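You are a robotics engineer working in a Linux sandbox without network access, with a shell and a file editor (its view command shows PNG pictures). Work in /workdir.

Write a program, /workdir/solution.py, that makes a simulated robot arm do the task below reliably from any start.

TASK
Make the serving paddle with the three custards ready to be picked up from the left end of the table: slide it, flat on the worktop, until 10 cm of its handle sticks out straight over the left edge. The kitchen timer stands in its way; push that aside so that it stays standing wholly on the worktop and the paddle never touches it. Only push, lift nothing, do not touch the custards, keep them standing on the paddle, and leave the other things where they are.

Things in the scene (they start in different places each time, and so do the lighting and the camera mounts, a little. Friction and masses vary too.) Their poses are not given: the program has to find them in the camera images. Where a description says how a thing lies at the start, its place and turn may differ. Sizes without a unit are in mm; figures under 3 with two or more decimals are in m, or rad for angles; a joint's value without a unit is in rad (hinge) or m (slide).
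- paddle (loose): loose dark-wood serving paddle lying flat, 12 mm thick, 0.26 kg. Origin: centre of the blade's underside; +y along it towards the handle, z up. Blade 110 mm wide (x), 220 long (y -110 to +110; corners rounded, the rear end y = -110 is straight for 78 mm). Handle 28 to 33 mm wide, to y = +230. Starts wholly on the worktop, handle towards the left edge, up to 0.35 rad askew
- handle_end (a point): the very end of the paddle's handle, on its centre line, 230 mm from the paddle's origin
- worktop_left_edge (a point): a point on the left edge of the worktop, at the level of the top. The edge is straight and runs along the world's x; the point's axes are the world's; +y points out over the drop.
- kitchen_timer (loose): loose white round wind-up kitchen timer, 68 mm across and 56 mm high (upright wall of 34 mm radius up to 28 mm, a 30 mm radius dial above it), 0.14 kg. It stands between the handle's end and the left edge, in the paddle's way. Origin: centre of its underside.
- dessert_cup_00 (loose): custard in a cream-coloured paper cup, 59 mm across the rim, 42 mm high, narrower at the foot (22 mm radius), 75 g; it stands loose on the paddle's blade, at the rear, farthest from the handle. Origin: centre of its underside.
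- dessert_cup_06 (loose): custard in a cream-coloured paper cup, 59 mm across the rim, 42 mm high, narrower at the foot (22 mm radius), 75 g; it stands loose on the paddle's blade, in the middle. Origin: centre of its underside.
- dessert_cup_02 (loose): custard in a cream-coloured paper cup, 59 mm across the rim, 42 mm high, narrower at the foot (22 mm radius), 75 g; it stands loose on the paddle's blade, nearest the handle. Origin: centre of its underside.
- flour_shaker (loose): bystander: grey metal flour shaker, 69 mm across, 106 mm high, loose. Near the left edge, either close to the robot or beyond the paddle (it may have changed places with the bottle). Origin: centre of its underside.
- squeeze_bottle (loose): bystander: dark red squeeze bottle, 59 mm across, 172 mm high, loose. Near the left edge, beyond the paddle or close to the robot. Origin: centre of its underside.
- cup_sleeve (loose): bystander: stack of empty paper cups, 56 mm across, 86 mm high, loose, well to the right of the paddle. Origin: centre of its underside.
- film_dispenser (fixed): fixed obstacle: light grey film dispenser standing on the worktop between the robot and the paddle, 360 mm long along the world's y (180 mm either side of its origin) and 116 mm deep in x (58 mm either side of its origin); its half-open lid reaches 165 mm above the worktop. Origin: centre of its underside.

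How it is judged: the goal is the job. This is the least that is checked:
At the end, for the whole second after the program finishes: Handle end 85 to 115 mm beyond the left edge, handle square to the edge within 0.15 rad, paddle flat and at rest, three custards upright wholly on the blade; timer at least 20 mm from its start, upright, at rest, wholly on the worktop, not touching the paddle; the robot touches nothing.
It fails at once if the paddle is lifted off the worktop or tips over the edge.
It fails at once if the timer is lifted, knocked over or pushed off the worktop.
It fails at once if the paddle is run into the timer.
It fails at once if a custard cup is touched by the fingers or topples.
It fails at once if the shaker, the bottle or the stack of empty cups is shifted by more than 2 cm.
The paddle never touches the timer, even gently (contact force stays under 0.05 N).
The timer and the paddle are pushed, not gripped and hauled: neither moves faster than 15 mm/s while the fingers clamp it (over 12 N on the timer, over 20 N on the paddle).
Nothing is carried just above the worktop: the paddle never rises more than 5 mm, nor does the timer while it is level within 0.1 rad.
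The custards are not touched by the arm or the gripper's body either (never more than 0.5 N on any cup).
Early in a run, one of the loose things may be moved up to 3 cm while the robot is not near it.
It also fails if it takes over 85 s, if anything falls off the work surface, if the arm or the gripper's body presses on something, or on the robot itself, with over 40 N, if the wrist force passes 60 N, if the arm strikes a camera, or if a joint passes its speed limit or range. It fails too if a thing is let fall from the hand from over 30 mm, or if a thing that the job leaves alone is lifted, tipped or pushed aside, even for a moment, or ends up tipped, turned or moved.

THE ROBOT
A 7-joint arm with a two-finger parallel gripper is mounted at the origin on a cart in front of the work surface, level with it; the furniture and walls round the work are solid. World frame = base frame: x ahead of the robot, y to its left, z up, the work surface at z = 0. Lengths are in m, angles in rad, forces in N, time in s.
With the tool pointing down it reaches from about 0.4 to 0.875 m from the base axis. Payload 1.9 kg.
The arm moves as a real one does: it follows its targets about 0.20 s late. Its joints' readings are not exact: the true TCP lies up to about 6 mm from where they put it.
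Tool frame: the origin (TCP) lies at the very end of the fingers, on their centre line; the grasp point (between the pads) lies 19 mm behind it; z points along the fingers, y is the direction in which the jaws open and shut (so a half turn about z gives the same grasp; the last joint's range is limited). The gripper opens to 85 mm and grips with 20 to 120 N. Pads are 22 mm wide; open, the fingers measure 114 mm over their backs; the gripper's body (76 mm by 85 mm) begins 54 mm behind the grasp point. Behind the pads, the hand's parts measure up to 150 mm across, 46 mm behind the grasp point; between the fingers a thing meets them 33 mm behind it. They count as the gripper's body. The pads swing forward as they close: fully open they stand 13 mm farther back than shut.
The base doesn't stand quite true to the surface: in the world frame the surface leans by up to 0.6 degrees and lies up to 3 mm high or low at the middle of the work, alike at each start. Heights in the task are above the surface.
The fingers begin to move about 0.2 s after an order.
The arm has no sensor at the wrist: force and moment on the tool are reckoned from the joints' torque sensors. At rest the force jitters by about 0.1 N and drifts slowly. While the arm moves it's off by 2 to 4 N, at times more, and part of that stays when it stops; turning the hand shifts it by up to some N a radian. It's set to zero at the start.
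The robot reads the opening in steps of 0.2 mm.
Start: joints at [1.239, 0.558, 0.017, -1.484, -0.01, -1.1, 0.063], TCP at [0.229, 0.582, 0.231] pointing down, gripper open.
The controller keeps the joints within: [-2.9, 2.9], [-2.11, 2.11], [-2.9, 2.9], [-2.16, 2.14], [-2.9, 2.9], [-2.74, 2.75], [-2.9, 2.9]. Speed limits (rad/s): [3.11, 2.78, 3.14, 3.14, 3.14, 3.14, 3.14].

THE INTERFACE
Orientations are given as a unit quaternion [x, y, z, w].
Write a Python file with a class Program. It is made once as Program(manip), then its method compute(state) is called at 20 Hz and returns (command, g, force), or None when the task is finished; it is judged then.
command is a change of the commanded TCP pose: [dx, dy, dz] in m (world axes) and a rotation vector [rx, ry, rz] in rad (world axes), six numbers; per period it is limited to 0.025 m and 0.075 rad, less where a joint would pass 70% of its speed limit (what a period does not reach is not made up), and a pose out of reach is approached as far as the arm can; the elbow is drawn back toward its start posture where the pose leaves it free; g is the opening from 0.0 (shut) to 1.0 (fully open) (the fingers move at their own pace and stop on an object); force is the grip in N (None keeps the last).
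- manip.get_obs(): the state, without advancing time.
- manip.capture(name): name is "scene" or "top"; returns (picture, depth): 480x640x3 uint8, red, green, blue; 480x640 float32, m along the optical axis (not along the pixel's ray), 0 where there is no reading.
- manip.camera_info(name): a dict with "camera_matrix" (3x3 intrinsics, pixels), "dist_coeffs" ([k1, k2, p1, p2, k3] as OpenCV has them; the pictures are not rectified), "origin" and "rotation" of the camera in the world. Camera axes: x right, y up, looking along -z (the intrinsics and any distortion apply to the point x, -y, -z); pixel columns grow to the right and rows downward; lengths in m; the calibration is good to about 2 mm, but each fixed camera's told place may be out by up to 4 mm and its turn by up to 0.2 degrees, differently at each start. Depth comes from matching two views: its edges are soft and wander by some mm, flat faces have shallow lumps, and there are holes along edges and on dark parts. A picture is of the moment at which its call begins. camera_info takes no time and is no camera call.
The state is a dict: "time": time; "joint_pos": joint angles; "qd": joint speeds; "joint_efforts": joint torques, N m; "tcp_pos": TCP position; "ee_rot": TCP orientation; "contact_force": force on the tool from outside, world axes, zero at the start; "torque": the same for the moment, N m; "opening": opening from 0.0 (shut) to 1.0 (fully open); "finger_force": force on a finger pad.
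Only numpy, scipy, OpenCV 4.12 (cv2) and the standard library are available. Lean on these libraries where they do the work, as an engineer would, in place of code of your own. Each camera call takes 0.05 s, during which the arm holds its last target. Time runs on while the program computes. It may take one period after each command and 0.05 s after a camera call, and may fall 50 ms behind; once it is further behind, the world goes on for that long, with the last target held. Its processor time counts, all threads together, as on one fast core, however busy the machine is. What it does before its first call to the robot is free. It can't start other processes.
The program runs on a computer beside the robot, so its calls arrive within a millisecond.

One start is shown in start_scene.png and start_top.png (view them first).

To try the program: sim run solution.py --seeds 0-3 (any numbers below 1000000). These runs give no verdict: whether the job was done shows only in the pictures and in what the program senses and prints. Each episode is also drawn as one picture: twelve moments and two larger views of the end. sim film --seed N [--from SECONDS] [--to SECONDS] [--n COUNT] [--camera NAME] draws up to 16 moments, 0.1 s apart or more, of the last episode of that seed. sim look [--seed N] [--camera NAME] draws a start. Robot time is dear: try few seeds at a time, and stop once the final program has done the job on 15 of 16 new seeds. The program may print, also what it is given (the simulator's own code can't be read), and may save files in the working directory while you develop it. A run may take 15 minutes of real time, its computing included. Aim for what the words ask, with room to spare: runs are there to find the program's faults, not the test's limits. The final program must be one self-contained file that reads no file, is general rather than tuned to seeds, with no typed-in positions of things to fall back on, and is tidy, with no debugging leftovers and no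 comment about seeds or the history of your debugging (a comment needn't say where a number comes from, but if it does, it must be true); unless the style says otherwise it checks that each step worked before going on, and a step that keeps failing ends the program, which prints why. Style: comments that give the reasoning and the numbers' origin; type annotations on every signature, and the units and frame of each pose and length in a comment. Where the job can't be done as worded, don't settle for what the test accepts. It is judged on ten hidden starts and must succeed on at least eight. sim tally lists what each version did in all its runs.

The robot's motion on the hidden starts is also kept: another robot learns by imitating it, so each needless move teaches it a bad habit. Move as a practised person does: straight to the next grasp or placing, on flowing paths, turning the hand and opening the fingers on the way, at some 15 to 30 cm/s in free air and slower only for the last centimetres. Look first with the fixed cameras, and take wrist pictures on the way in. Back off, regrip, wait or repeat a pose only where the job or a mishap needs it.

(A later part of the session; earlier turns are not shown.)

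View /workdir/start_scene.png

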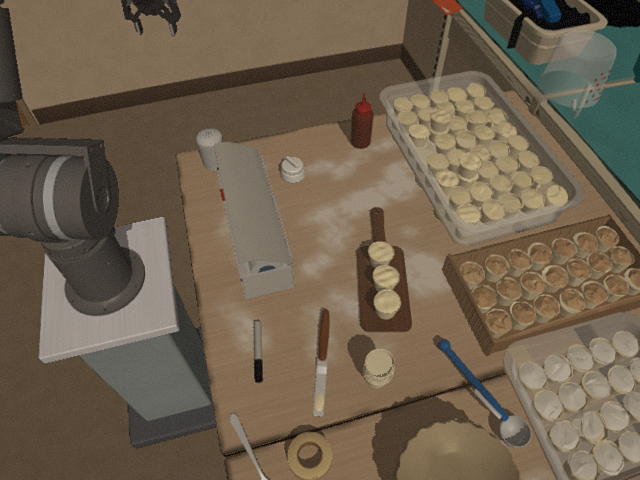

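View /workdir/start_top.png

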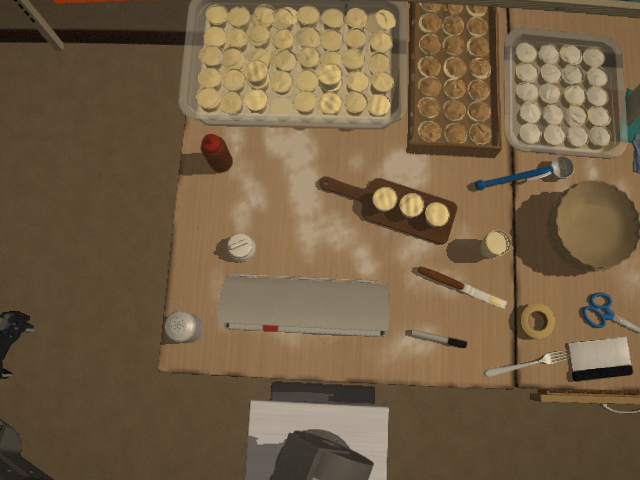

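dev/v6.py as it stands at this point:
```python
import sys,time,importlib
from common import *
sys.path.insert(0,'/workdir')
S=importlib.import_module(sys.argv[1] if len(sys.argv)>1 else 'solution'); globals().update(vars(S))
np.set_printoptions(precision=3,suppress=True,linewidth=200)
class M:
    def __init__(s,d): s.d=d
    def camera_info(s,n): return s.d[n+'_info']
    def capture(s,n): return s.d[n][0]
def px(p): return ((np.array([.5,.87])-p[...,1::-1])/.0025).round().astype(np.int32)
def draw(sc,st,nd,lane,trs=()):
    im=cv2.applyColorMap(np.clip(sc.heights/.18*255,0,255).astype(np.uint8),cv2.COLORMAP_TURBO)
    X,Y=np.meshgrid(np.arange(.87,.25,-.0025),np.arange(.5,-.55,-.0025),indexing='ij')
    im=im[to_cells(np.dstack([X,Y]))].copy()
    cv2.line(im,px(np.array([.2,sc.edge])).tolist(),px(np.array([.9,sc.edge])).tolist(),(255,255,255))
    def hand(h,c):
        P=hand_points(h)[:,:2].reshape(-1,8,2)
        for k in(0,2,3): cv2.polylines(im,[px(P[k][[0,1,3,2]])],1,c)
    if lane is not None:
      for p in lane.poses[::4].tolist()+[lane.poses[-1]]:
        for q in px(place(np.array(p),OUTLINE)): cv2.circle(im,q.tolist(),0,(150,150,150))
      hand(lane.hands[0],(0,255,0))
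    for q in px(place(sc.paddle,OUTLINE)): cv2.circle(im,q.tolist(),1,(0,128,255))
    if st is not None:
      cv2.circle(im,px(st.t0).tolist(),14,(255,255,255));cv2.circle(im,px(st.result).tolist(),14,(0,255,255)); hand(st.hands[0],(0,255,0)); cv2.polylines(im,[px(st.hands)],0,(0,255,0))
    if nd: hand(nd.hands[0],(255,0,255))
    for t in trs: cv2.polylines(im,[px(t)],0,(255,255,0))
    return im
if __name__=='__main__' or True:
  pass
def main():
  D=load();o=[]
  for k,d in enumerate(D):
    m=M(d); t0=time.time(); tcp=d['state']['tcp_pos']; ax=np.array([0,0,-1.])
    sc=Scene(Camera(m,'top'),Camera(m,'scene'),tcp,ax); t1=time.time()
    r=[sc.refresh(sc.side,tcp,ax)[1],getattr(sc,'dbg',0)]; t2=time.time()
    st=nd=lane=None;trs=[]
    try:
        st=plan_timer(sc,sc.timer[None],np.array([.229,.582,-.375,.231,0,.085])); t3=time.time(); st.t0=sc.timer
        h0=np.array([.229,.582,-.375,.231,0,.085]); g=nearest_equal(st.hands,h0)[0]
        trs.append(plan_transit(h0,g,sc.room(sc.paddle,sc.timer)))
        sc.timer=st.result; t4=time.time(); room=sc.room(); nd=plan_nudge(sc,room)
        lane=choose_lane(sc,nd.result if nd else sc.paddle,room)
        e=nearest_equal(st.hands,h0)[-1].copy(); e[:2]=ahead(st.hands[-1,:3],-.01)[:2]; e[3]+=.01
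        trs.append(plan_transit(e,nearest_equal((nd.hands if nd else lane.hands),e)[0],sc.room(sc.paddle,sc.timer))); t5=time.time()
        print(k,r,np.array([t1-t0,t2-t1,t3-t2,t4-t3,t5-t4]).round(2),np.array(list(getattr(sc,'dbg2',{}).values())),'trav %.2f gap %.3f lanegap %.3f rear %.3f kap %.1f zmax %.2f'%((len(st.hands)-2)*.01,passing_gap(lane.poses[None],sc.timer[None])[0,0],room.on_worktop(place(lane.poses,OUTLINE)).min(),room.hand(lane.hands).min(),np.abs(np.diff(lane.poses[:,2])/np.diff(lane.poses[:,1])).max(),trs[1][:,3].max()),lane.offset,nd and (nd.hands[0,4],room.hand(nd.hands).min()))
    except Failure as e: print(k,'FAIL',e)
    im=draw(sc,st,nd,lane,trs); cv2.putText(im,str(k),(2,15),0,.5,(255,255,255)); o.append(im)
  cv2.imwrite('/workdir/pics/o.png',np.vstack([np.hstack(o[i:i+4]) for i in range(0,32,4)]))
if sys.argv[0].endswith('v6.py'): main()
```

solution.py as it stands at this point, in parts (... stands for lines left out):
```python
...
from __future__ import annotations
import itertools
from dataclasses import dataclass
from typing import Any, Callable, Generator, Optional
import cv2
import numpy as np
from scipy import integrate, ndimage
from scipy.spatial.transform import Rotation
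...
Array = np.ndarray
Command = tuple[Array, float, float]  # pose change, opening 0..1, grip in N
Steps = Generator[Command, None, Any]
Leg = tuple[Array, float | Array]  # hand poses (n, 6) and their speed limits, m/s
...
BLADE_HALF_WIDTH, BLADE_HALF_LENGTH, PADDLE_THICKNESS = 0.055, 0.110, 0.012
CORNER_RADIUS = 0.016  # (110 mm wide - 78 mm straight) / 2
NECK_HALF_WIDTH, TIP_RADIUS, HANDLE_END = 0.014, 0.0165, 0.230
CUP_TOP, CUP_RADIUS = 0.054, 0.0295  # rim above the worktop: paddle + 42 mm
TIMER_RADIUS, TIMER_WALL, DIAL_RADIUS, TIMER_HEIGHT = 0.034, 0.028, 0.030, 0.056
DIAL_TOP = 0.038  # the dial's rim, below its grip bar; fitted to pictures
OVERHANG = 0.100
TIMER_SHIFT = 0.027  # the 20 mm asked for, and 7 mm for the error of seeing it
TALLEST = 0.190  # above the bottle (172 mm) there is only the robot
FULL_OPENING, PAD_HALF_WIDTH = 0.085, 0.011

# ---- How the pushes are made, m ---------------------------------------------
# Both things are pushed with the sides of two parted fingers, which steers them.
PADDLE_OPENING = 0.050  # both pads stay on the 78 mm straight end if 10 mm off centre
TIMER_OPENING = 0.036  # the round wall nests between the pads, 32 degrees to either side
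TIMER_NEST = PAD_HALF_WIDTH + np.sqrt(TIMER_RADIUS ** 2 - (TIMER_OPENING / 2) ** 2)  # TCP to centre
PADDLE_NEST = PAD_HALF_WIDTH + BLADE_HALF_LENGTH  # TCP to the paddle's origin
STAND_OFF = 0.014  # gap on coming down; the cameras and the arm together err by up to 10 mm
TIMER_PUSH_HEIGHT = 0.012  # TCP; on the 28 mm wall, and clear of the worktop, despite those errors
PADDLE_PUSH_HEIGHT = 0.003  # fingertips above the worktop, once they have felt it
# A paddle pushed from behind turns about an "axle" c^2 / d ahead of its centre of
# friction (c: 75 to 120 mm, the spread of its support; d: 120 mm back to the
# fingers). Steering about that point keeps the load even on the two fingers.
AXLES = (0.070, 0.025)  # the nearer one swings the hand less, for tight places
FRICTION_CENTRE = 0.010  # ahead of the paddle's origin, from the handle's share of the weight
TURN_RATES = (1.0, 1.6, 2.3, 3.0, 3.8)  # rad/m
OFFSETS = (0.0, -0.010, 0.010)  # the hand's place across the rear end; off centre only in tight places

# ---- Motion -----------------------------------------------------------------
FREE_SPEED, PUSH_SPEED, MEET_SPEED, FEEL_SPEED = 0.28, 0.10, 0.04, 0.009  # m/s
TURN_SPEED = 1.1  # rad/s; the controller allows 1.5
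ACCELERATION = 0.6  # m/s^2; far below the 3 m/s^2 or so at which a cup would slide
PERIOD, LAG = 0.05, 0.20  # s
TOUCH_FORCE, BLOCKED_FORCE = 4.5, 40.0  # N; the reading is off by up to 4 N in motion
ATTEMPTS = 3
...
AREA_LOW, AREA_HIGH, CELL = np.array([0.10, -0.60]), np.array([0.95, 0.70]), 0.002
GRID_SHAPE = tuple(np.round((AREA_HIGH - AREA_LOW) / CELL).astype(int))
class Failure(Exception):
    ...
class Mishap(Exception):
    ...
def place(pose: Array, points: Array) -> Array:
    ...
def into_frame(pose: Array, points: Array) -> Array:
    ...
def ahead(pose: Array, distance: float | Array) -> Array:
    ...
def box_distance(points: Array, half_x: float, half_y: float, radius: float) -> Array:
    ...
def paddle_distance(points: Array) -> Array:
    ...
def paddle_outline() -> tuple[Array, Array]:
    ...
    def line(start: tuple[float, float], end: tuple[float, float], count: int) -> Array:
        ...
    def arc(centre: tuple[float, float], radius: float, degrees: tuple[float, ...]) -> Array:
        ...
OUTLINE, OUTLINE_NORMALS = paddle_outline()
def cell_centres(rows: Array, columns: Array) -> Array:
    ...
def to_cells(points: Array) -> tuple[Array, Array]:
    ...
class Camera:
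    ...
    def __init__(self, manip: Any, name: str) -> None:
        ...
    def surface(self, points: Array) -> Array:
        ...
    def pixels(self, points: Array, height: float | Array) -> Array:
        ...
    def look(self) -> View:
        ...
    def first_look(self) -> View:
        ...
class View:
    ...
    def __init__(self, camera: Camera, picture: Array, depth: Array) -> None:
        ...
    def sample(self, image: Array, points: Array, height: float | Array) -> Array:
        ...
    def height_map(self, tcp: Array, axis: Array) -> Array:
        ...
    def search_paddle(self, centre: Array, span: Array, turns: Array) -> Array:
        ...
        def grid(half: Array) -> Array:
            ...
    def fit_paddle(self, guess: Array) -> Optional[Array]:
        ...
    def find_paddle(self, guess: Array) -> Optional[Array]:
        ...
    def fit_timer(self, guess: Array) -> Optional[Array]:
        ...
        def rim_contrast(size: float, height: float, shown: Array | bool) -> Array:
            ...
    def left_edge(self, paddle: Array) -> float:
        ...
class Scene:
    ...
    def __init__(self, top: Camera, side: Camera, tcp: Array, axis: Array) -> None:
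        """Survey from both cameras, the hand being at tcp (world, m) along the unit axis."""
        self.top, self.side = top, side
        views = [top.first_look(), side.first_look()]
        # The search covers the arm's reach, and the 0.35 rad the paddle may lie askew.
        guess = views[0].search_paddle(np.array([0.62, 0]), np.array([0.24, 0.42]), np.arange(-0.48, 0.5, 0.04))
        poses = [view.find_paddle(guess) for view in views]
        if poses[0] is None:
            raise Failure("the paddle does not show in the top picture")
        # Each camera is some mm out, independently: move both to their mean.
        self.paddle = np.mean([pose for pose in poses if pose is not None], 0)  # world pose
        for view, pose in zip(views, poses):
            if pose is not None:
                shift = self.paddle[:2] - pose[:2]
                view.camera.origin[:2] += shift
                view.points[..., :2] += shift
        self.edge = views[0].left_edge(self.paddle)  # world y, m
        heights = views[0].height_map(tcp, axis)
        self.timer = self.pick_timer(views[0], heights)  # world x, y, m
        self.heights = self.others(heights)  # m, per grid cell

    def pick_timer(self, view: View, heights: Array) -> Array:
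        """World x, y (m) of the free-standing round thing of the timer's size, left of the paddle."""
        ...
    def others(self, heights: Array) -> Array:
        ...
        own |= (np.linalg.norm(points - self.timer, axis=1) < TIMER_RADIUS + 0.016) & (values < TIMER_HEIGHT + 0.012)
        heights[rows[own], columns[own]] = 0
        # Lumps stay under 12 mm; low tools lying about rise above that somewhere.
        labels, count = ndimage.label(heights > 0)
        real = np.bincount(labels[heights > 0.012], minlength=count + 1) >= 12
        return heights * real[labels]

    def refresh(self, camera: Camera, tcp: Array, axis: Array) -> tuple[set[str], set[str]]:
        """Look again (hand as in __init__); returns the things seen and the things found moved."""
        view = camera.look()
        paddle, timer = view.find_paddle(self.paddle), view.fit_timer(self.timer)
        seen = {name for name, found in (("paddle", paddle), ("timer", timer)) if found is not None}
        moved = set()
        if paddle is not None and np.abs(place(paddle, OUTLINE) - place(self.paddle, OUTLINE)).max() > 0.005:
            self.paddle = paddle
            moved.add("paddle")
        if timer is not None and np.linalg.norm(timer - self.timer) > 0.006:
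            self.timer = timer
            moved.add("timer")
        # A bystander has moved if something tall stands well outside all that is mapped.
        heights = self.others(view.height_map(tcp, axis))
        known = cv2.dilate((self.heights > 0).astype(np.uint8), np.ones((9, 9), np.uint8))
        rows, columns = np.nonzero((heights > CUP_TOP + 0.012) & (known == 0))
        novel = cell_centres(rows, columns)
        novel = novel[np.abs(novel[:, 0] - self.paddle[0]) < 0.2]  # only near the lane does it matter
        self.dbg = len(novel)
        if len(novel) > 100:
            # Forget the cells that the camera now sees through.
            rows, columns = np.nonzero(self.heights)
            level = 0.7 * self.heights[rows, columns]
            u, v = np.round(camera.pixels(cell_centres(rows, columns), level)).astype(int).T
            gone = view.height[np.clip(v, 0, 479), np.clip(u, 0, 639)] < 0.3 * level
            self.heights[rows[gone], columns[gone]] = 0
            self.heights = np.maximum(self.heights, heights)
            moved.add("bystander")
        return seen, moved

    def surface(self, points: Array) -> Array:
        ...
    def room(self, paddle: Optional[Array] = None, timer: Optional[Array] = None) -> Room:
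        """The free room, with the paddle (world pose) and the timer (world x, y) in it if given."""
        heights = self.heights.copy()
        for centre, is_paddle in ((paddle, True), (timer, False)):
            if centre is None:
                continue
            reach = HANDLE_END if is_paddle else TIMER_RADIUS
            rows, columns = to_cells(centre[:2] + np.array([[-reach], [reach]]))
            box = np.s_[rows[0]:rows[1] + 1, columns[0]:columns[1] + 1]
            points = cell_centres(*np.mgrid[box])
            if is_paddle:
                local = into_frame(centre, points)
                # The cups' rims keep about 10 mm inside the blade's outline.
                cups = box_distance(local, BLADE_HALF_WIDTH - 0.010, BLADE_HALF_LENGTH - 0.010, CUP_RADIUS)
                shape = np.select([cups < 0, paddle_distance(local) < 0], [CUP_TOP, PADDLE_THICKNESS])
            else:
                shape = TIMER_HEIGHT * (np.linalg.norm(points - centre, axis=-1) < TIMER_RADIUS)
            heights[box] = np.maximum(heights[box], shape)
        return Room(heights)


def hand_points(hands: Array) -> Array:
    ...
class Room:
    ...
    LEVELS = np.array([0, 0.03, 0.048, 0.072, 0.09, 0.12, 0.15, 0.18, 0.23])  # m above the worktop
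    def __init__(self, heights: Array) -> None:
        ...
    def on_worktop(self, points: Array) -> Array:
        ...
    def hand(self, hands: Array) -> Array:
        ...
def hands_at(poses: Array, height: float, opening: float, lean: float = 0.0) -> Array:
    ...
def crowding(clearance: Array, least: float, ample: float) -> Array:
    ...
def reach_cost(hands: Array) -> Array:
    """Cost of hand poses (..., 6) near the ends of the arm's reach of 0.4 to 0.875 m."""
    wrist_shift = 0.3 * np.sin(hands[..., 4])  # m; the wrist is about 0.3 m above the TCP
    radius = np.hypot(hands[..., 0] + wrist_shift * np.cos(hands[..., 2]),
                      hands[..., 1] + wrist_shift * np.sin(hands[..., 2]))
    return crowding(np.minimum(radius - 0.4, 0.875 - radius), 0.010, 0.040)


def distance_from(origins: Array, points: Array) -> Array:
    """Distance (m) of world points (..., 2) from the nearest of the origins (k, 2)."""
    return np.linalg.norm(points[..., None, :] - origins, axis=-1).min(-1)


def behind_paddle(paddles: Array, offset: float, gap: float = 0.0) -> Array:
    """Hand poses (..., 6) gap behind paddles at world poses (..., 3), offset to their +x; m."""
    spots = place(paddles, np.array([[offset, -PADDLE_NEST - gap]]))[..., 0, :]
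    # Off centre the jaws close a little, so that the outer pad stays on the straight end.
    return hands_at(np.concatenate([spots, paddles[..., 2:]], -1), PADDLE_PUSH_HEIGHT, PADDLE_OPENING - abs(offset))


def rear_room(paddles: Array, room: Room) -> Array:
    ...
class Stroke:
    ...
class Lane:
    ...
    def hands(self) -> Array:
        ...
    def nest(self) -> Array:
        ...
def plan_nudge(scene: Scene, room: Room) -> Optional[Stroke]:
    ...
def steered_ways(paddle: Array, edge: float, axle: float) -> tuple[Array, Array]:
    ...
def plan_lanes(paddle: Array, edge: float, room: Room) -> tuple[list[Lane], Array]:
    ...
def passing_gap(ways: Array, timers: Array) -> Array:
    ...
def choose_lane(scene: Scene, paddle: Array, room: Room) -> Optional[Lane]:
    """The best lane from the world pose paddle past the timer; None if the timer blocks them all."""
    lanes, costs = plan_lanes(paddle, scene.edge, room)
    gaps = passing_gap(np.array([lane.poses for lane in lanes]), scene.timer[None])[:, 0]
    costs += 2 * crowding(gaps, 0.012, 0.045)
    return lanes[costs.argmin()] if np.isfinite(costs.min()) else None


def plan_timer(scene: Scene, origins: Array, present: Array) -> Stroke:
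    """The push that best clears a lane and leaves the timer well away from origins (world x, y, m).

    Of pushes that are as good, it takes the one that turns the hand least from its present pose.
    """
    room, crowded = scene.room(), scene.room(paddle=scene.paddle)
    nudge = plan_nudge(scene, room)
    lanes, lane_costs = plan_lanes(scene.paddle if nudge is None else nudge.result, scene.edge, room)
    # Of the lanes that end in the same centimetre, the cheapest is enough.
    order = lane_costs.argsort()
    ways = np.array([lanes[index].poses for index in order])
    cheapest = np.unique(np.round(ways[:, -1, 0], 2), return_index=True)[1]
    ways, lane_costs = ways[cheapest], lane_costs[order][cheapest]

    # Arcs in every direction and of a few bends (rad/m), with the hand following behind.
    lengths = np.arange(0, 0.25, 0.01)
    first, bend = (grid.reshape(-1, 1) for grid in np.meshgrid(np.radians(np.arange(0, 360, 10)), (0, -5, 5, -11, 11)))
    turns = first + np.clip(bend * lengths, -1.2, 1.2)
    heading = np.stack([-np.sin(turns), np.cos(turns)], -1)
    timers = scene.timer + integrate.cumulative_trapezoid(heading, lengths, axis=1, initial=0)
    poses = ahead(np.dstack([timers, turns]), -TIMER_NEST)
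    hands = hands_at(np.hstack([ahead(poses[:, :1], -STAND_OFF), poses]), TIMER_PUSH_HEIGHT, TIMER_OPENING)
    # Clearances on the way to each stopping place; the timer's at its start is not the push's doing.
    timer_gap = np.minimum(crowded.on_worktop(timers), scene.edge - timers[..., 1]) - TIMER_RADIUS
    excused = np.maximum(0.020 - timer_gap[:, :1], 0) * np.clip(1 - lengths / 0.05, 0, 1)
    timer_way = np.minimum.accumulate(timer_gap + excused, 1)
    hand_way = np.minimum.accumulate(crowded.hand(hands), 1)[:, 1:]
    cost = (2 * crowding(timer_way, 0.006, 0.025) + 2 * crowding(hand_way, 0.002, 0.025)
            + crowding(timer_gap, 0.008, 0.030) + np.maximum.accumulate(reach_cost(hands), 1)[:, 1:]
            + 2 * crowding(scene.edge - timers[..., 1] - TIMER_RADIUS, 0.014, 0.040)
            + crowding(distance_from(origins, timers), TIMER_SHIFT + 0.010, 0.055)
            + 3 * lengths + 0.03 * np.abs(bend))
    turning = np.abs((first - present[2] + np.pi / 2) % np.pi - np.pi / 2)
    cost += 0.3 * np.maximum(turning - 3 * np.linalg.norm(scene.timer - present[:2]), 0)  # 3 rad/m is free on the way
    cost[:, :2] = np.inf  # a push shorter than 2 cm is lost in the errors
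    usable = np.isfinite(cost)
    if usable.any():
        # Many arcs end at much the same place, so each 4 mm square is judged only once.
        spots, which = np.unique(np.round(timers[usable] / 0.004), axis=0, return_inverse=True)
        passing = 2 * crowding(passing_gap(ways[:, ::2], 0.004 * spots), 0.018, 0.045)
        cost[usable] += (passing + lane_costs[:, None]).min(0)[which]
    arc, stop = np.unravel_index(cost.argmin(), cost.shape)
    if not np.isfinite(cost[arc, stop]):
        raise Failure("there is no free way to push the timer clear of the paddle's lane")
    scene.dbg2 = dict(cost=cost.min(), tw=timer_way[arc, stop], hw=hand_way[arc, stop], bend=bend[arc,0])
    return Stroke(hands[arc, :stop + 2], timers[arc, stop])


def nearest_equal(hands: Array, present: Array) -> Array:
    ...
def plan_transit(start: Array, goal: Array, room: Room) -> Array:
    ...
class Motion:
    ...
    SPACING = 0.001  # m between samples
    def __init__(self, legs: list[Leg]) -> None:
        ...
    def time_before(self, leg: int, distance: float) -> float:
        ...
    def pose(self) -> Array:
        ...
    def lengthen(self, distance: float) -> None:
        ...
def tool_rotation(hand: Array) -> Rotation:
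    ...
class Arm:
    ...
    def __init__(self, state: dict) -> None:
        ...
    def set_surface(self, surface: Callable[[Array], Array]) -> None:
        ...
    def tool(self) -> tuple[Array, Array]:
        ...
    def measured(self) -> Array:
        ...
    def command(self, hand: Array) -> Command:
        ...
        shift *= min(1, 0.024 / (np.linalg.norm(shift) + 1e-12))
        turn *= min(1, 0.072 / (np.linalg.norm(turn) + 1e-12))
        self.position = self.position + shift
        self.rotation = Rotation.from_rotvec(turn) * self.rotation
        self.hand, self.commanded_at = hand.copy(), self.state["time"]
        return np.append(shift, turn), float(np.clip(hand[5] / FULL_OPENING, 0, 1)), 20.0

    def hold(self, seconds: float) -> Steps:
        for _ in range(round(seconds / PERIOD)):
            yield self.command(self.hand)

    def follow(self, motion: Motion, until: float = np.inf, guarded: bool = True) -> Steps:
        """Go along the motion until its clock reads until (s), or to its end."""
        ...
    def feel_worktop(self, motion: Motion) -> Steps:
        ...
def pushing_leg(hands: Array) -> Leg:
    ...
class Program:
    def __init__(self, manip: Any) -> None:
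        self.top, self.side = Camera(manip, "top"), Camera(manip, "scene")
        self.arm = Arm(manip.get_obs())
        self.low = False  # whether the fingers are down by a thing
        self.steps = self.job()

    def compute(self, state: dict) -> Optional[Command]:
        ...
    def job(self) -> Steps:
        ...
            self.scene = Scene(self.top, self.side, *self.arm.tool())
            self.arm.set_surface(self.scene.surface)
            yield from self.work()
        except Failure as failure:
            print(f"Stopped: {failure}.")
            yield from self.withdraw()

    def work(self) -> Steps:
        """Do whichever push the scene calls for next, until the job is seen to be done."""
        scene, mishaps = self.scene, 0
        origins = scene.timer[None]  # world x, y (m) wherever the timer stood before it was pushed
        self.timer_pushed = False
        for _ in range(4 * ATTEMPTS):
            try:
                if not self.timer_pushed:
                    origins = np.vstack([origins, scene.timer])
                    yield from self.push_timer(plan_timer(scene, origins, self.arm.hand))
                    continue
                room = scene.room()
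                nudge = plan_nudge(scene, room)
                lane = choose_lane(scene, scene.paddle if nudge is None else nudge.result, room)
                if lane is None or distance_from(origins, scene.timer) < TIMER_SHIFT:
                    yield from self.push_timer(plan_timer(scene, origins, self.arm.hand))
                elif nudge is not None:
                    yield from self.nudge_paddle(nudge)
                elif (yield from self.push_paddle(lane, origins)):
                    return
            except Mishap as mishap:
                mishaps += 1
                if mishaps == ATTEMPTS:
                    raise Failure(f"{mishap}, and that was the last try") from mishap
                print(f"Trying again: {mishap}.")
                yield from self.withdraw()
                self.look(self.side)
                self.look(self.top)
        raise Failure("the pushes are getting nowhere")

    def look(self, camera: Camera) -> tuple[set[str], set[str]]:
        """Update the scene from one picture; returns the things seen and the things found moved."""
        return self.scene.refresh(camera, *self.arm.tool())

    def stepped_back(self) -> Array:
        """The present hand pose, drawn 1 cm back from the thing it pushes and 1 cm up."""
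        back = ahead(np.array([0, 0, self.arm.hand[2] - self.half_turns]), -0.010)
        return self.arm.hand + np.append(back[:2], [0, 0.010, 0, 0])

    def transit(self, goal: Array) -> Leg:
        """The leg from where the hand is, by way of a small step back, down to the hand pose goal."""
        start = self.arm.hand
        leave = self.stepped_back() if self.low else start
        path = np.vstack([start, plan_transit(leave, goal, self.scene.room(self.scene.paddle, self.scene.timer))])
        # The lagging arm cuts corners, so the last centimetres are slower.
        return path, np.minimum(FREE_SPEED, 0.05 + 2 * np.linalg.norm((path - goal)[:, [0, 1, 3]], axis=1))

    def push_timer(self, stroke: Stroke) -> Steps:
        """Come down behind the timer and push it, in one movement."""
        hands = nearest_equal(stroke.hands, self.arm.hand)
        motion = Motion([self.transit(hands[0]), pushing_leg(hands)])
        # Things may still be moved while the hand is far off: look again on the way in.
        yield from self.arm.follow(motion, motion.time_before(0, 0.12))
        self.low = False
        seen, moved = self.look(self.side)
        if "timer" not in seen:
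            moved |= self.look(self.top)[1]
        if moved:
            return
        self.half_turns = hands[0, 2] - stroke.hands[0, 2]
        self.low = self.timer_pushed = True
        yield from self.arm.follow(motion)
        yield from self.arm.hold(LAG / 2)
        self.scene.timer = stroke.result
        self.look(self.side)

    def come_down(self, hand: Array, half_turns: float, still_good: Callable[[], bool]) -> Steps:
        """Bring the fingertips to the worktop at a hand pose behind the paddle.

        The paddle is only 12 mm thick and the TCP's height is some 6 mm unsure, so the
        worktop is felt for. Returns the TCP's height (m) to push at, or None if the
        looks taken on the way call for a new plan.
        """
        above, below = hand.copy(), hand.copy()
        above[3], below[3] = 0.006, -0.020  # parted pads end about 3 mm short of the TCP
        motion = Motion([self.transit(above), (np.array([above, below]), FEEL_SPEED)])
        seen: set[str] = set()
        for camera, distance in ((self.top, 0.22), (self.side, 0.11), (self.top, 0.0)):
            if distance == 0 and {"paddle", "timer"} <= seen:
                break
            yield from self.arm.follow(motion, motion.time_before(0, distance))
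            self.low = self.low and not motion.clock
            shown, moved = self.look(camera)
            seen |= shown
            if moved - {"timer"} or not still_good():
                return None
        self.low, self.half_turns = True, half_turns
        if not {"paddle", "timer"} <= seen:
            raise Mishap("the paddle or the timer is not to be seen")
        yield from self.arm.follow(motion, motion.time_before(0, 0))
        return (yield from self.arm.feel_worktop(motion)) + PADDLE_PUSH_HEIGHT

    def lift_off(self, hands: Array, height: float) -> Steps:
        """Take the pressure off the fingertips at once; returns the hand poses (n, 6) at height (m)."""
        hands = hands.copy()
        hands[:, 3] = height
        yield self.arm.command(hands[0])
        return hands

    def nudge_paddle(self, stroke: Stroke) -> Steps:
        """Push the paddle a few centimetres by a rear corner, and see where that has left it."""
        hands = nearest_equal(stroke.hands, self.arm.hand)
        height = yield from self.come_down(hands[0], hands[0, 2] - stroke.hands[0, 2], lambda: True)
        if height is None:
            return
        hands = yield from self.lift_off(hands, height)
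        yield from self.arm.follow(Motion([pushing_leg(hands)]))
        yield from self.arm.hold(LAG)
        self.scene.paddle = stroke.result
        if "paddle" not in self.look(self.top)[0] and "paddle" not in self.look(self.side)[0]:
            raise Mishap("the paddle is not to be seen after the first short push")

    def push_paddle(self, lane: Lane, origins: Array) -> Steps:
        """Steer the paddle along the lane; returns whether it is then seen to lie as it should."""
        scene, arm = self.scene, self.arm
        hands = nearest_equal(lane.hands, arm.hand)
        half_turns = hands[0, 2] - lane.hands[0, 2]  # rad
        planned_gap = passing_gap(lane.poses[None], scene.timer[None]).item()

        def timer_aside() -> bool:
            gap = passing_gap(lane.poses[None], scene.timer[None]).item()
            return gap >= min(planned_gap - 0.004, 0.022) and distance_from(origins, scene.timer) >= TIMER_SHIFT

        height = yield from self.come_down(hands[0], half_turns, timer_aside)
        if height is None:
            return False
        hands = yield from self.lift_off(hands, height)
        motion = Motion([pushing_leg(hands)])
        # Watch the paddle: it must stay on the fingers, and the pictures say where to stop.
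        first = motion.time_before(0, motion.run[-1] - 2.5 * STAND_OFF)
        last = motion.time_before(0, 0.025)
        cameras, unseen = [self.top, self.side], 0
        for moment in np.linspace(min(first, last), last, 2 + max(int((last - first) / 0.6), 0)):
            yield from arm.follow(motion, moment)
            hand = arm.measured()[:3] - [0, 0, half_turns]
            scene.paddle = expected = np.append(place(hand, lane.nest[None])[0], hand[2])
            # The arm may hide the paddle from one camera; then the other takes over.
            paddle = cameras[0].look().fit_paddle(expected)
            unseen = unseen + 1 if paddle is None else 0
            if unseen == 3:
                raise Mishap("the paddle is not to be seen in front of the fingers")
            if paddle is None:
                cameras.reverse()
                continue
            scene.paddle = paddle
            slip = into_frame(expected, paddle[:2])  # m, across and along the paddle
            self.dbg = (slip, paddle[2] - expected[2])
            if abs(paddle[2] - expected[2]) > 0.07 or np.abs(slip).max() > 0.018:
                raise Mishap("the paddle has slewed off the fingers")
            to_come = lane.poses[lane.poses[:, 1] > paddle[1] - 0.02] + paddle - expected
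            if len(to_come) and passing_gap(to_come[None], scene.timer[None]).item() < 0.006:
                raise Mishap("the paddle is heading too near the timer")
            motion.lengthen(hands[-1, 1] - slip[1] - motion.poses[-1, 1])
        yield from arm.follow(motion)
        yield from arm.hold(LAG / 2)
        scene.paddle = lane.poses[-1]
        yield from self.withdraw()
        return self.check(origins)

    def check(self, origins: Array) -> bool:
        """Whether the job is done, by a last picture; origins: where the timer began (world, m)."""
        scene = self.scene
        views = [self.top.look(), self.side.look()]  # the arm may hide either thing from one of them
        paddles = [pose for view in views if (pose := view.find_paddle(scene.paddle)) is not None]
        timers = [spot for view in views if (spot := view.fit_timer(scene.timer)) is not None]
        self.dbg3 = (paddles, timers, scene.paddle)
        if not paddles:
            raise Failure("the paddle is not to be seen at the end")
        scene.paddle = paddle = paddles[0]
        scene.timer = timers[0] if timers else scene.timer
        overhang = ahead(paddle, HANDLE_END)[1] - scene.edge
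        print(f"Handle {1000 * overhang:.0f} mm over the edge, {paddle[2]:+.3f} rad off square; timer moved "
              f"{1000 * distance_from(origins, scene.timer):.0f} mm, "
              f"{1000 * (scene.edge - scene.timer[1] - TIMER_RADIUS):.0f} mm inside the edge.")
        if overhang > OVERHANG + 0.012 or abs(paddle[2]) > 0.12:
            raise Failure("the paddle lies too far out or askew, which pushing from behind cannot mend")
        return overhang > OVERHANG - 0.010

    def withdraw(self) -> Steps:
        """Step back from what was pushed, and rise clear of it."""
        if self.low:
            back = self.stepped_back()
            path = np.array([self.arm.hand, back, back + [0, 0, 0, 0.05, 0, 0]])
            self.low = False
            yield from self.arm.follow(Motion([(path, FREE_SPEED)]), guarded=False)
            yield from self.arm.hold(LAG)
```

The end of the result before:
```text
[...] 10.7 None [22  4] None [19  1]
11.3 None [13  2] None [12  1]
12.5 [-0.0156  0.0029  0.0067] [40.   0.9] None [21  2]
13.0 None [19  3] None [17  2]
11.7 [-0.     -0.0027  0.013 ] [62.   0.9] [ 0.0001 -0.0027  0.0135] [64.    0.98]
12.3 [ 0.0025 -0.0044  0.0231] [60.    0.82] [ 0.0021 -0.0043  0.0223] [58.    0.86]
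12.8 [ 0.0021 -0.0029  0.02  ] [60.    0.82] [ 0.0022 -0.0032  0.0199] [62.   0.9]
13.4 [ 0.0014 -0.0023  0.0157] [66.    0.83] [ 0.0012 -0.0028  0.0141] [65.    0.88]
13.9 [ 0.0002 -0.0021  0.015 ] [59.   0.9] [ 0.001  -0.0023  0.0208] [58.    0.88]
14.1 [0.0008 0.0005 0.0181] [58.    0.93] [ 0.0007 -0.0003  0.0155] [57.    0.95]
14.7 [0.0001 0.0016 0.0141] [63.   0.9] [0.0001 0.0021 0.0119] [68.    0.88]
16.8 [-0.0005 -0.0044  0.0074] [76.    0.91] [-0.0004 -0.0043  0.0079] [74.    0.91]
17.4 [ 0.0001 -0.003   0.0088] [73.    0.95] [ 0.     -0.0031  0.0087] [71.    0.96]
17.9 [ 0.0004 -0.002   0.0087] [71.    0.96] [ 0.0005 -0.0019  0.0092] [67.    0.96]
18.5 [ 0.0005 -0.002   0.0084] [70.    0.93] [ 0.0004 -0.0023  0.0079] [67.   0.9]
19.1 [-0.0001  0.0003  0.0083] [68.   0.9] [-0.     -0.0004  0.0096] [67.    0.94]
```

```bash
cd /workdir; cp dev/sol_b.py solution.py; python3 - <<'E'
s=open('solution.py').read()
def rep(a,b):
    global s
    assert s.count(a)==1,(a,s.count(a))
    s=s.replace(a,b)
rep("TIMER_OPENING = 0.036  # the round wall nests between the pads, 32 degrees to either side","TIMER_OPENING = 0.044  # the round wall nests between the pads, 40 degrees to either side")
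rep("TIMER_PUSH_HEIGHT = 0.012","TIMER_PUSH_HEIGHT = 0.010")
rep("PADDLE_PUSH_HEIGHT = 0.003 ","PADDLE_PUSH_HEIGHT = 0.0025 ")
rep("OFFSETS = (0.0, -0.010, 0.010)","OFFSETS = (0.0, -0.008, 0.008)")
rep("            + 2 * crowding(scene.edge - timers[..., 1] - TIMER_RADIUS, 0.014, 0.040)\n","            + 2 * crowding(edge_gap, 0.014, 0.040)\n")
rep("    cost = (2 * crowding(timer_way","""    # A timer that rides on one finger runs up to 12 mm ahead, which matters on the way to the edge.
    edge_gap = scene.edge - timers[..., 1] - TIMER_RADIUS - 0.012 * np.maximum(heading[..., 1], 0)
    cost = (2 * crowding(timer_way""")
rep("        self.heights = self.others(heights)  # m, per grid cell\n","        self.heights = self.others(heights)  # m, per grid cell\n        self.timer_origins = self.timer[None]  # world x, y (m) wherever it stood before being pushed\n        self.timer_pushed, self.timer_seen = False, True\n")
rep('''        if timer is not None and np.linalg.norm(timer - self.timer) > 0.006:
            self.timer = timer
            moved.add("timer")
''','''        if self.note_timer(timer):
            moved.add("timer")
''')
rep('''    def refresh(self''','''    def note_timer(self, timer: Optional[Array]) -> bool:
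        """Take in a sighting of the timer (world x, y, m), if any; returns whether it has moved."""
        if timer is None:
            return False
        self.timer_seen = True
        if np.linalg.norm(timer - self.timer) <= 0.006:  # the two cameras differ by up to 4 mm
            return False
        self.timer = timer
        if not self.timer_pushed:
            self.timer_origins = np.vstack([self.timer_origins, timer])
        return True

    def timer_shift(self, places: Array) -> Array:
        """Distance (m) of world places (..., 2) from wherever the timer began."""
        return np.linalg.norm(places[..., None, :] - self.timer_origins, axis=-1).min(-1)

    def timer_margin(self, places: Array) -> Array:
        """Worktop (m) left between the edge and a timer at world places (..., 2)."""
        return self.edge - places[..., 1] - TIMER_RADIUS

    def timer_parked(self) -> bool:
        """Whether the timer has been moved far enough, and stands surely inside the edge."""
        return bool(self.timer_shift(self.timer) >= TIMER_SHIFT and self.timer_margin(self.timer) >= 0.007)

    def refresh(self''')
rep("edge_gap = scene.edge - timers[..., 1] - TIMER_RADIUS - ","edge_gap = scene.timer_margin(timers) - ")
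rep("np.minimum(crowded.on_worktop(timers), scene.edge - timers[..., 1]) - TIMER_RADIUS","np.minimum(crowded.on_worktop(timers) - TIMER_RADIUS, scene.timer_margin(timers))")
rep("crowding(distance_from(origins, timers)","crowding(scene.timer_shift(timers)")
rep("def plan_timer(scene: Scene, origins: Array, present: Array)","def plan_timer(scene: Scene, present: Array)")
rep("and leaves the timer well away from origins (world x, y, m).","and leaves the timer safe, well away from where it began.")
i=s.index("def distance_from"); j=s.index("def behind_paddle"); s=s[:i]+s[j:]
rep('''                # The cups' rims keep about 10 mm inside the blade's outline.
                cups = box_distance(local, BLADE_HALF_WIDTH - 0.010, BLADE_HALF_LENGTH - 0.010, CUP_RADIUS)''','''                # In the pictures the cups' rims keep 14 mm or more inside the blade's outline.
                cups = box_distance(local, BLADE_HALF_WIDTH - 0.012, BLADE_HALF_LENGTH - 0.012, CUP_RADIUS)''')
rep('''    def hold(self''','''    def pull_up(self) -> Steps:
        """Break off a descent where the lagging hand has got to, or at 8 cm, which clears the timer."""
        hand = self.hand.copy()
        hand[3] = max(hand[3], min(self.measured()[3], 0.08))
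        yield self.command(hand)

    def hold(self''')
i=s.index("    def work(self)")
s=s[:i]+'''    def work(self) -> Steps:
        """Do whichever push the scene calls for next, until the job is seen to be done."""
        scene, mishaps = self.scene, 0
        for _ in range(4 * ATTEMPTS):
            try:
                nudge = lane = None
                if scene.timer_parked():
                    room = scene.room()
                    nudge = plan_nudge(scene, room)
                    lane = choose_lane(scene, scene.paddle if nudge is None else nudge.result, room)
                if lane is None:
                    yield from self.push_timer(plan_timer(scene, self.arm.hand))
                elif nudge is not None:
                    yield from self.nudge_paddle(nudge)
                elif (yield from self.push_paddle(lane)):
                    return
            except Mishap as mishap:
                mishaps += 1
                if mishaps == ATTEMPTS:
                    raise Failure(f"{mishap}, and that was the last try") from mishap
                print(f"Trying again: {mishap}.")
                yield from self.withdraw()
                self.look(self.side)
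                self.look(self.top)
        raise Failure("the pushes are getting nowhere")

    def look(self, camera: Camera) -> tuple[set[str], set[str]]:
        """Update the scene from one picture; returns the things seen and the things found moved."""
        return self.scene.refresh(camera, *self.arm.tool())

    def stepped_back(self) -> Array:
        """The present hand pose, drawn 1 cm back from the thing it pushes and 1 cm up."""
        back = ahead(np.array([0, 0, self.arm.hand[2] - self.half_turns]), -0.010)
        return self.arm.hand + np.append(back[:2], [0, 0.010, 0, 0])

    def pushing_pose(self) -> Array:
        """The hand's measured world pose (m, rad), its +y being the way it pushes."""
        return self.arm.measured()[:3] - [0, 0, self.half_turns]

    def transit(self, goal: Array) -> Leg:
        """The leg from where the hand is, stepping back first if it is low, down to the hand pose goal."""
        start = self.arm.hand
        leave = self.stepped_back() if self.low else start
        path = np.vstack([start, plan_transit(leave, goal, self.scene.room(self.scene.paddle, self.scene.timer))])
        self.low = False
        # The lagging arm cuts corners, so the last centimetres are slower.
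        return path, np.minimum(FREE_SPEED, 0.05 + 2 * np.linalg.norm((path - goal)[:, [0, 1, 3]], axis=1))

    def push_timer(self, stroke: Stroke) -> Steps:
        """Come down behind the timer and push it, in one movement, unless a look calls for a new plan."""
        scene, arm = self.scene, self.arm
        hands = nearest_equal(stroke.hands, arm.hand)
        motion = Motion([self.transit(hands[0]), pushing_leg(hands)])
        # Things may be moved until the hand is close: look at all of them on the way in,
        # and at the timer once more just before the fingers come down beside it and hide it.
        yield from arm.follow(motion, motion.time_before(0, 0.14))
        if motion.clock and self.look(self.side)[1]:
            return
        yield from arm.follow(motion, motion.time_before(0, 0.045))
        if scene.note_timer(self.side.look().fit_timer(scene.timer)):
            yield from arm.pull_up()
            return
        self.low, self.half_turns = True, hands[0, 2] - stroke.hands[0, 2]
        scene.timer_pushed, scene.timer_seen = True, False
        # Where the hand does not hide it, see every 5 cm that the timer stays between the fingers.
        length = motion.leg_ends[1] - motion.leg_ends[0]
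        for to_go in np.arange(length - STAND_OFF - 0.020, 0.015, -0.05):
            yield from arm.follow(motion, motion.time_before(1, to_go))
            nest = ahead(self.pushing_pose(), TIMER_NEST)
            timer = self.side.look().fit_timer(nest[:2])
            scene.timer = nest[:2] if timer is None else timer
            self.dbg = (into_frame(nest, scene.timer), 9)
            if abs(into_frame(nest, scene.timer)[0]) > 0.8 * TIMER_OPENING / 2:
                raise Mishap("the timer is slipping off the fingers")
        yield from arm.follow(motion)
        yield from arm.hold(LAG / 2)
        scene.timer = stroke.result
        self.look(self.side)

    def come_down(self, hands: Array, still_good: Callable[[], bool]) -> Steps:
        """Bring the fingertips to the first of the hand poses (n, 6), just above the worktop.

        The paddle is only 12 mm thick and the TCP's height is some 6 mm unsure, so the
        worktop is felt for. Returns the poses at the height to push at, or None if the
        looks taken on the way call for a new plan.
        """
        scene, arm = self.scene, self.arm
        turned = nearest_equal(hands, arm.hand)
        above, below = turned[0].copy(), turned[0].copy()
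        # Feel from 6 mm up. Parted pads end 3 mm short of the TCP; leaning lowers one corner.
        above[3] = 0.006 - 0.003 * above[5] / PADDLE_OPENING + 0.007 * abs(np.sin(above[4]))
        below[3] = -0.020
        motion = Motion([self.transit(above), (np.array([above, below]), FEEL_SPEED)])
        # The top camera sees the timer once the arm has swung away; the side one sees behind the paddle.
        for camera, distance in ((self.top, 0.22), (self.side, 0.11), (self.top, 0.0), (self.side, 0.0)):
            yield from arm.follow(motion, motion.time_before(0, distance))
            if scene.timer_seen and not (distance and motion.clock):
                continue
            if self.look(camera)[1] - {"timer"} or not still_good():
                yield from arm.pull_up()
                return None
        self.low, self.half_turns = True, turned[0, 2] - hands[0, 2]
        if not scene.timer_seen:
            raise Mishap("the timer is not to be seen where it was pushed")
        turned[:, 3] = (yield from arm.feel_worktop(motion)) + PADDLE_PUSH_HEIGHT
        yield arm.command(turned[0])  # in one step, to take the pressure off at once
        return turned

    def nudge_paddle(self, stroke: Stroke) -> Steps:
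        """Push the paddle a few centimetres by a rear corner, and see where that has left it."""
        hands = yield from self.come_down(stroke.hands, self.scene.timer_parked)
        if hands is None:
            return
        yield from self.arm.follow(Motion([pushing_leg(hands)]))
        yield from self.arm.hold(LAG)
        self.scene.paddle = stroke.result
        if "paddle" not in self.look(self.top)[0] and "paddle" not in self.look(self.side)[0]:
            raise Mishap("the paddle is not to be seen after the short push")

    def push_paddle(self, lane: Lane) -> Steps:
        """Steer the paddle along the lane; returns whether it is then seen to lie as it should."""
        scene, arm = self.scene, self.arm
        least_gap = min(lane.gap(scene.timer) - 0.004, 0.022)
        hands = yield from self.come_down(lane.hands, lambda: scene.timer_parked() and lane.gap(scene.timer) >= least_gap)
        if hands is None:
            return False
        motion = Motion([pushing_leg(hands)])
        # Watch the paddle about every 6 cm: it must stay on the fingers, and where it
        # sits on them says where to stop, whatever the arm's and the cameras' errors.
        first = max(motion.run[-1] - 2.5 * STAND_OFF, 0.025)
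        slip, unseen = np.zeros(3), 0  # the paddle's pose less the expected one; world, m and rad
        for to_go in np.linspace(0.025, first, 1 + round(first / 0.06))[::-1]:
            yield from arm.follow(motion, motion.time_before(0, to_go))
            # The elbow often hides it from above; but the edge was measured from there.
            for camera in (self.side, self.top) if to_go > 0.025 else (self.top, self.side):
                arm.state = camera.manip.get_obs()  # of the same moment as the picture
                hand = self.pushing_pose()
                expected = np.append(place(hand, lane.nest[None])[0], hand[2])
                paddle = camera.look().find_paddle(expected + slip)
                if paddle is not None:
                    slip = paddle - expected
                    break
            scene.paddle = expected + slip
            unseen = unseen + 1 if paddle is None else 0
            self.dbg = (slip[:2], slip[2]+unseen)
            if unseen == 3:
                raise Mishap("the paddle is not to be seen in front of the fingers")
            if abs(slip[2]) > 0.08 or np.abs(slip[:2]).max() > 0.020:
                raise Mishap("the paddle has slewed off the fingers")
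            to_come = np.vstack([expected, lane.poses[lane.poses[:, 1] > expected[1]]]) + slip
            if passing_gap(to_come[None], scene.timer[None]).item() < 0.006:
                raise Mishap("the paddle is heading too near the timer")
            motion.lengthen(hands[-1, 1] - slip[1] - motion.poses[-1, 1])
        yield from arm.follow(motion)
        yield from arm.hold(LAG / 2)
        scene.paddle = lane.poses[-1] + slip * [1, 0, 1]
        yield from self.withdraw()
        return self.check()

    def check(self) -> bool:
        """Whether the job is done, by last pictures; False if the paddle has still some way to go."""
        scene = self.scene
        views = [self.top.look(), self.side.look()]  # the arm may hide either thing from one of them
        paddles = [pose for view in views if (pose := view.find_paddle(scene.paddle)) is not None]
        if not paddles:
            raise Failure("the paddle is not to be seen at the end")
        scene.paddle = paddles[0]
        for view in reversed(views):
            scene.note_timer(view.fit_timer(scene.timer))
        self.dbg3 = paddles
        overhang = ahead(scene.paddle, HANDLE_END)[1] - scene.edge
        gap = passing_gap(scene.paddle[None, None], scene.timer[None]).item()
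        print(f"Handle {1000 * overhang:.0f} mm over the edge and {scene.paddle[2]:+.3f} rad off square; timer moved "
              f"{1000 * scene.timer_shift(scene.timer):.0f} mm, {1000 * scene.timer_margin(scene.timer):.0f} mm "
              f"inside the edge, {1000 * gap:.0f} mm from the paddle.")
        if overhang > OVERHANG + 0.012 or abs(scene.paddle[2]) > 0.12:
            raise Failure("the paddle lies too far out or askew, which pushing from behind cannot mend")
        if not scene.timer_parked() or gap < 0.003:
            raise Failure("the timer does not stand where it should")
        return overhang > OVERHANG - 0.010

'''+s[s.index("    def withdraw"):]
rep('''    @property
    def nest''','''    def gap(self, timer: Array) -> float:
        """Least gap (m) between the paddle on this lane and a timer at world x, y."""
        return passing_gap(self.poses[None], timer[None]).item()

    @property
    def nest''')
rep('''        self.low = False  # whether the fingers are down by a thing
''','''        self.low = False  # whether the fingers are down by a thing
        self.half_turns = 0.0  # rad by which the hand's turn then differs from the way it pushes
''')
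open('solution.py','w').write(s)
m=open('dev/mk.sh').read()
m=m.replace("def plan_timer(sc,o,h):\n    r=_pt(sc,o,h)","def plan_timer(sc,h):\n    r=_pt(sc,h)")
i=m.index("    def lift_off");j=m.index("    def check")
m=m[:i]+"""    def come_down(s,hands,g):
        r=yield from super().come_down(hands,g)
        if r is not None:
            _L['floor']=r[0,3]-PADDLE_PUSH_HEIGHT; _L['t0']=_L['t']; print('%.2f'%_L['t'],'touch',round(_L['floor']*1000,1),r[0])
        return r
"""+m[j:]
m=m.replace("def check(s,o)","def check(s)").replace("super().check(o)","super().check()")
m=m.replace("(a[1].name,r,a[0].paddle,a[0].timer))","(a[1].name,''.join(sorted(x[0] for x in r[0])),r[1] or '',a[0].paddle if 'paddle' in r[1] else '',a[0].timer if 'timer' in r[1] else '',a[0].dbg))")
m=m.replace("if getattr(s,'dbg',None) is not None: print('%.2f'%st['time'],'slip',s.dbg[0],'%.3f'%s.dbg[1]); s.dbg=None","if getattr(s,'dbg',None) is not None: _L.setdefault('slip',[]).append('%s(%.0f,%.0f,%.3f)'%('T' if s.dbg[1]==9 else '',*(1000*s.dbg[0]),s.dbg[1]%9 if s.dbg[1]==9 else s.dbg[1])); s.dbg=None")
m=m.replace("print(getattr(s,'dbg3',None))","print(*_L.get('slip',[])); print(getattr(s,'dbg3',None))")
open('dev/mk.sh','w').write(m)
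v=open('dev/v6.py').read().replace("plan_timer(sc,sc.timer[None],","plan_timer(sc,"); open('dev/v6.py','w').write(v)
E
python3 dev/v6.py | cut -d' ' -f1,9-
```

```text
0 [0.354 0.031 0.027 0.   ] trav 0.08 gap 0.045 lanegap 0.036 rear 0.026 kap 1.0 zmax 0.11 0.0 (np.float64(0.45), np.float32(0.006))
1 0.09] [0.81  0.02  0.021 0.   ] trav 0.15 gap 0.045 lanegap 0.036 rear 0.026 kap 1.0 zmax 0.12 0.0 None
2 [0.853 0.03  0.045 0.   ] trav 0.07 gap 0.044 lanegap 0.034 rear 0.022 kap 3.2 zmax 0.11 0.0 None
3 [0.661 0.03  0.029 0.   ] trav 0.11 gap 0.046 lanegap 0.034 rear 0.048 kap 2.4 zmax 0.12 0.0 None
4 [ 1.37   0.028  0.015 11.   ] trav 0.11 gap 0.040 lanegap 0.086 rear 0.082 kap 2.3 zmax 0.11 0.0 None
5 [1.043 0.026 0.057 0.   ] trav 0.06 gap 0.052 lanegap 0.032 rear 0.061 kap 3.1 zmax 0.12 0.0 None
6 0.09] [0.48  0.036 0.024 0.   ] trav 0.14 gap 0.044 lanegap 0.046 rear 0.026 kap 1.0 zmax 0.11 0.0 None
7 0.09] [0.487 0.02  0.053 0.   ] trav 0.06 gap 0.057 lanegap 0.036 rear 0.016 kap 1.0 zmax 0.12 0.0 None
8 [0.444 0.045 0.054 0.   ] trav 0.08 gap 0.049 lanegap 0.032 rear 0.030 kap 1.6 zmax 0.11 0.0 (np.float64(-0.0), np.float32(0.046350393))
9 [ 1.916  0.019  0.014 11.   ] trav 0.05 gap 0.045 lanegap 0.032 rear 0.023 kap 2.4 zmax 0.11 0.0 None
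10 [0.334 0.03  0.038 0.   ] trav 0.08 gap 0.044 lanegap 0.060 rear 0.040 kap 1.0 zmax 0.12 0.0 None
11 0.09] [ 0.856  0.035  0.017 11.   ] trav 0.06 gap 0.098 lanegap 0.044 rear 0.032 kap 1.0 zmax 0.11 0.0 None
12 [  2.441   0.03    0.017 -11.   ] trav 0.05 gap 0.088 lanegap 0.016 rear 0.020 kap 3.0 zmax 0.10 0.008 None
13 [0.898 0.039 0.027 0.   ] trav 0.09 gap 0.044 lanegap 0.032 rear 0.023 kap 3.2 zmax 0.12 0.0 None
14 0.08] [  6.211   0.011   0.012 -11.   ] trav 0.05 gap 0.025 lanegap 0.086 rear 0.067 kap 3.9 zmax 0.11 0.0 None
15 [  1.413   0.023   0.02  -11.   ] trav 0.05 gap 0.042 lanegap 0.032 rear 0.037 kap 3.2 zmax 0.12 0.0 None
16 [1.097 0.029 0.022 0.   ] trav 0.05 gap 0.045 lanegap 0.048 rear 0.025 kap 3.1 zmax 0.11 0.0 None
17 0.07] [ 1.018  0.026  0.019 11.   ] trav 0.05 gap 0.104 lanegap 0.032 rear 0.040 kap 1.7 zmax 0.11 0.0 None
18 [  1.646   0.026   0.012 -11.   ] trav 0.06 gap 0.036 lanegap 0.034 rear 0.034 kap 1.7 zmax 0.13 0.0 None
19 [0.816 0.033 0.021 5.   ] trav 0.06 gap 0.043 lanegap 0.084 rear 0.064 kap 2.4 zmax 0.11 0.0 None
20 [0.606 0.054 0.025 0.   ] trav 0.06 gap 0.062 lanegap 0.040 rear 0.019 kap 0.7 zmax 0.10 -0.008 None
21 0.08] [1.539 0.043 0.026 0.   ] trav 0.11 gap 0.035 lanegap 0.028 rear 0.016 kap 3.1 zmax 0.10 0.0 None
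22 0.09] [0.275 0.034 0.022 0.   ] trav 0.06 gap 0.057 lanegap 0.068 rear 0.076 kap 1.0 zmax 0.11 0.0 None
23 [0.901 0.044 0.021 0.   ] trav 0.20 gap 0.044 lanegap 0.034 rear 0.064 kap 2.4 zmax 0.12 0.0 None
24 [  3.459   0.02    0.002 -11.   ] trav 0.05 gap 0.037 lanegap 0.026 rear 0.030 kap 1.6 zmax 0.12 0.0 None
25 0.1 ] [0.263 0.046 0.077 0.   ] trav 0.07 gap 0.048 lanegap 0.038 rear 0.032 kap 1.0 zmax 0.11 0.0 (np.float64(-0.45), np.float32(0.0131814))
26 0.08] [0.352 0.021 0.059 0.   ] trav 0.06 gap 0.092 lanegap 0.046 rear 0.018 kap 1.0 zmax 0.12 0.0 None
27 ] [0.638 0.036 0.024 0.   ] trav 0.19 gap 0.042 lanegap 0.038 rear 0.026 kap 1.0 zmax 0.12 0.0 (np.float64(0.3), np.float32(0.0151814))
28 [  1.379   0.022   0.013 -11.   ] trav 0.05 gap 0.042 lanegap 0.036 rear 0.065 kap 1.0 zmax 0.12 0.0 None
29 [1.722 0.031 0.025 0.   ] trav 0.05 gap 0.096 lanegap 0.024 rear 0.007 kap 1.7 zmax 0.12 0.008 None
30 [0.792 0.042 0.016 0.   ] trav 0.13 gap 0.050 lanegap 0.034 rear 0.040 kap 1.0 zmax 0.11 0.0 None
31 [ 0.991  0.028  0.022 11.   ] trav 0.09 gap 0.047 lanegap 0.029 rear 0.020 kap 1.7 zmax 0.10 0.0 None
```

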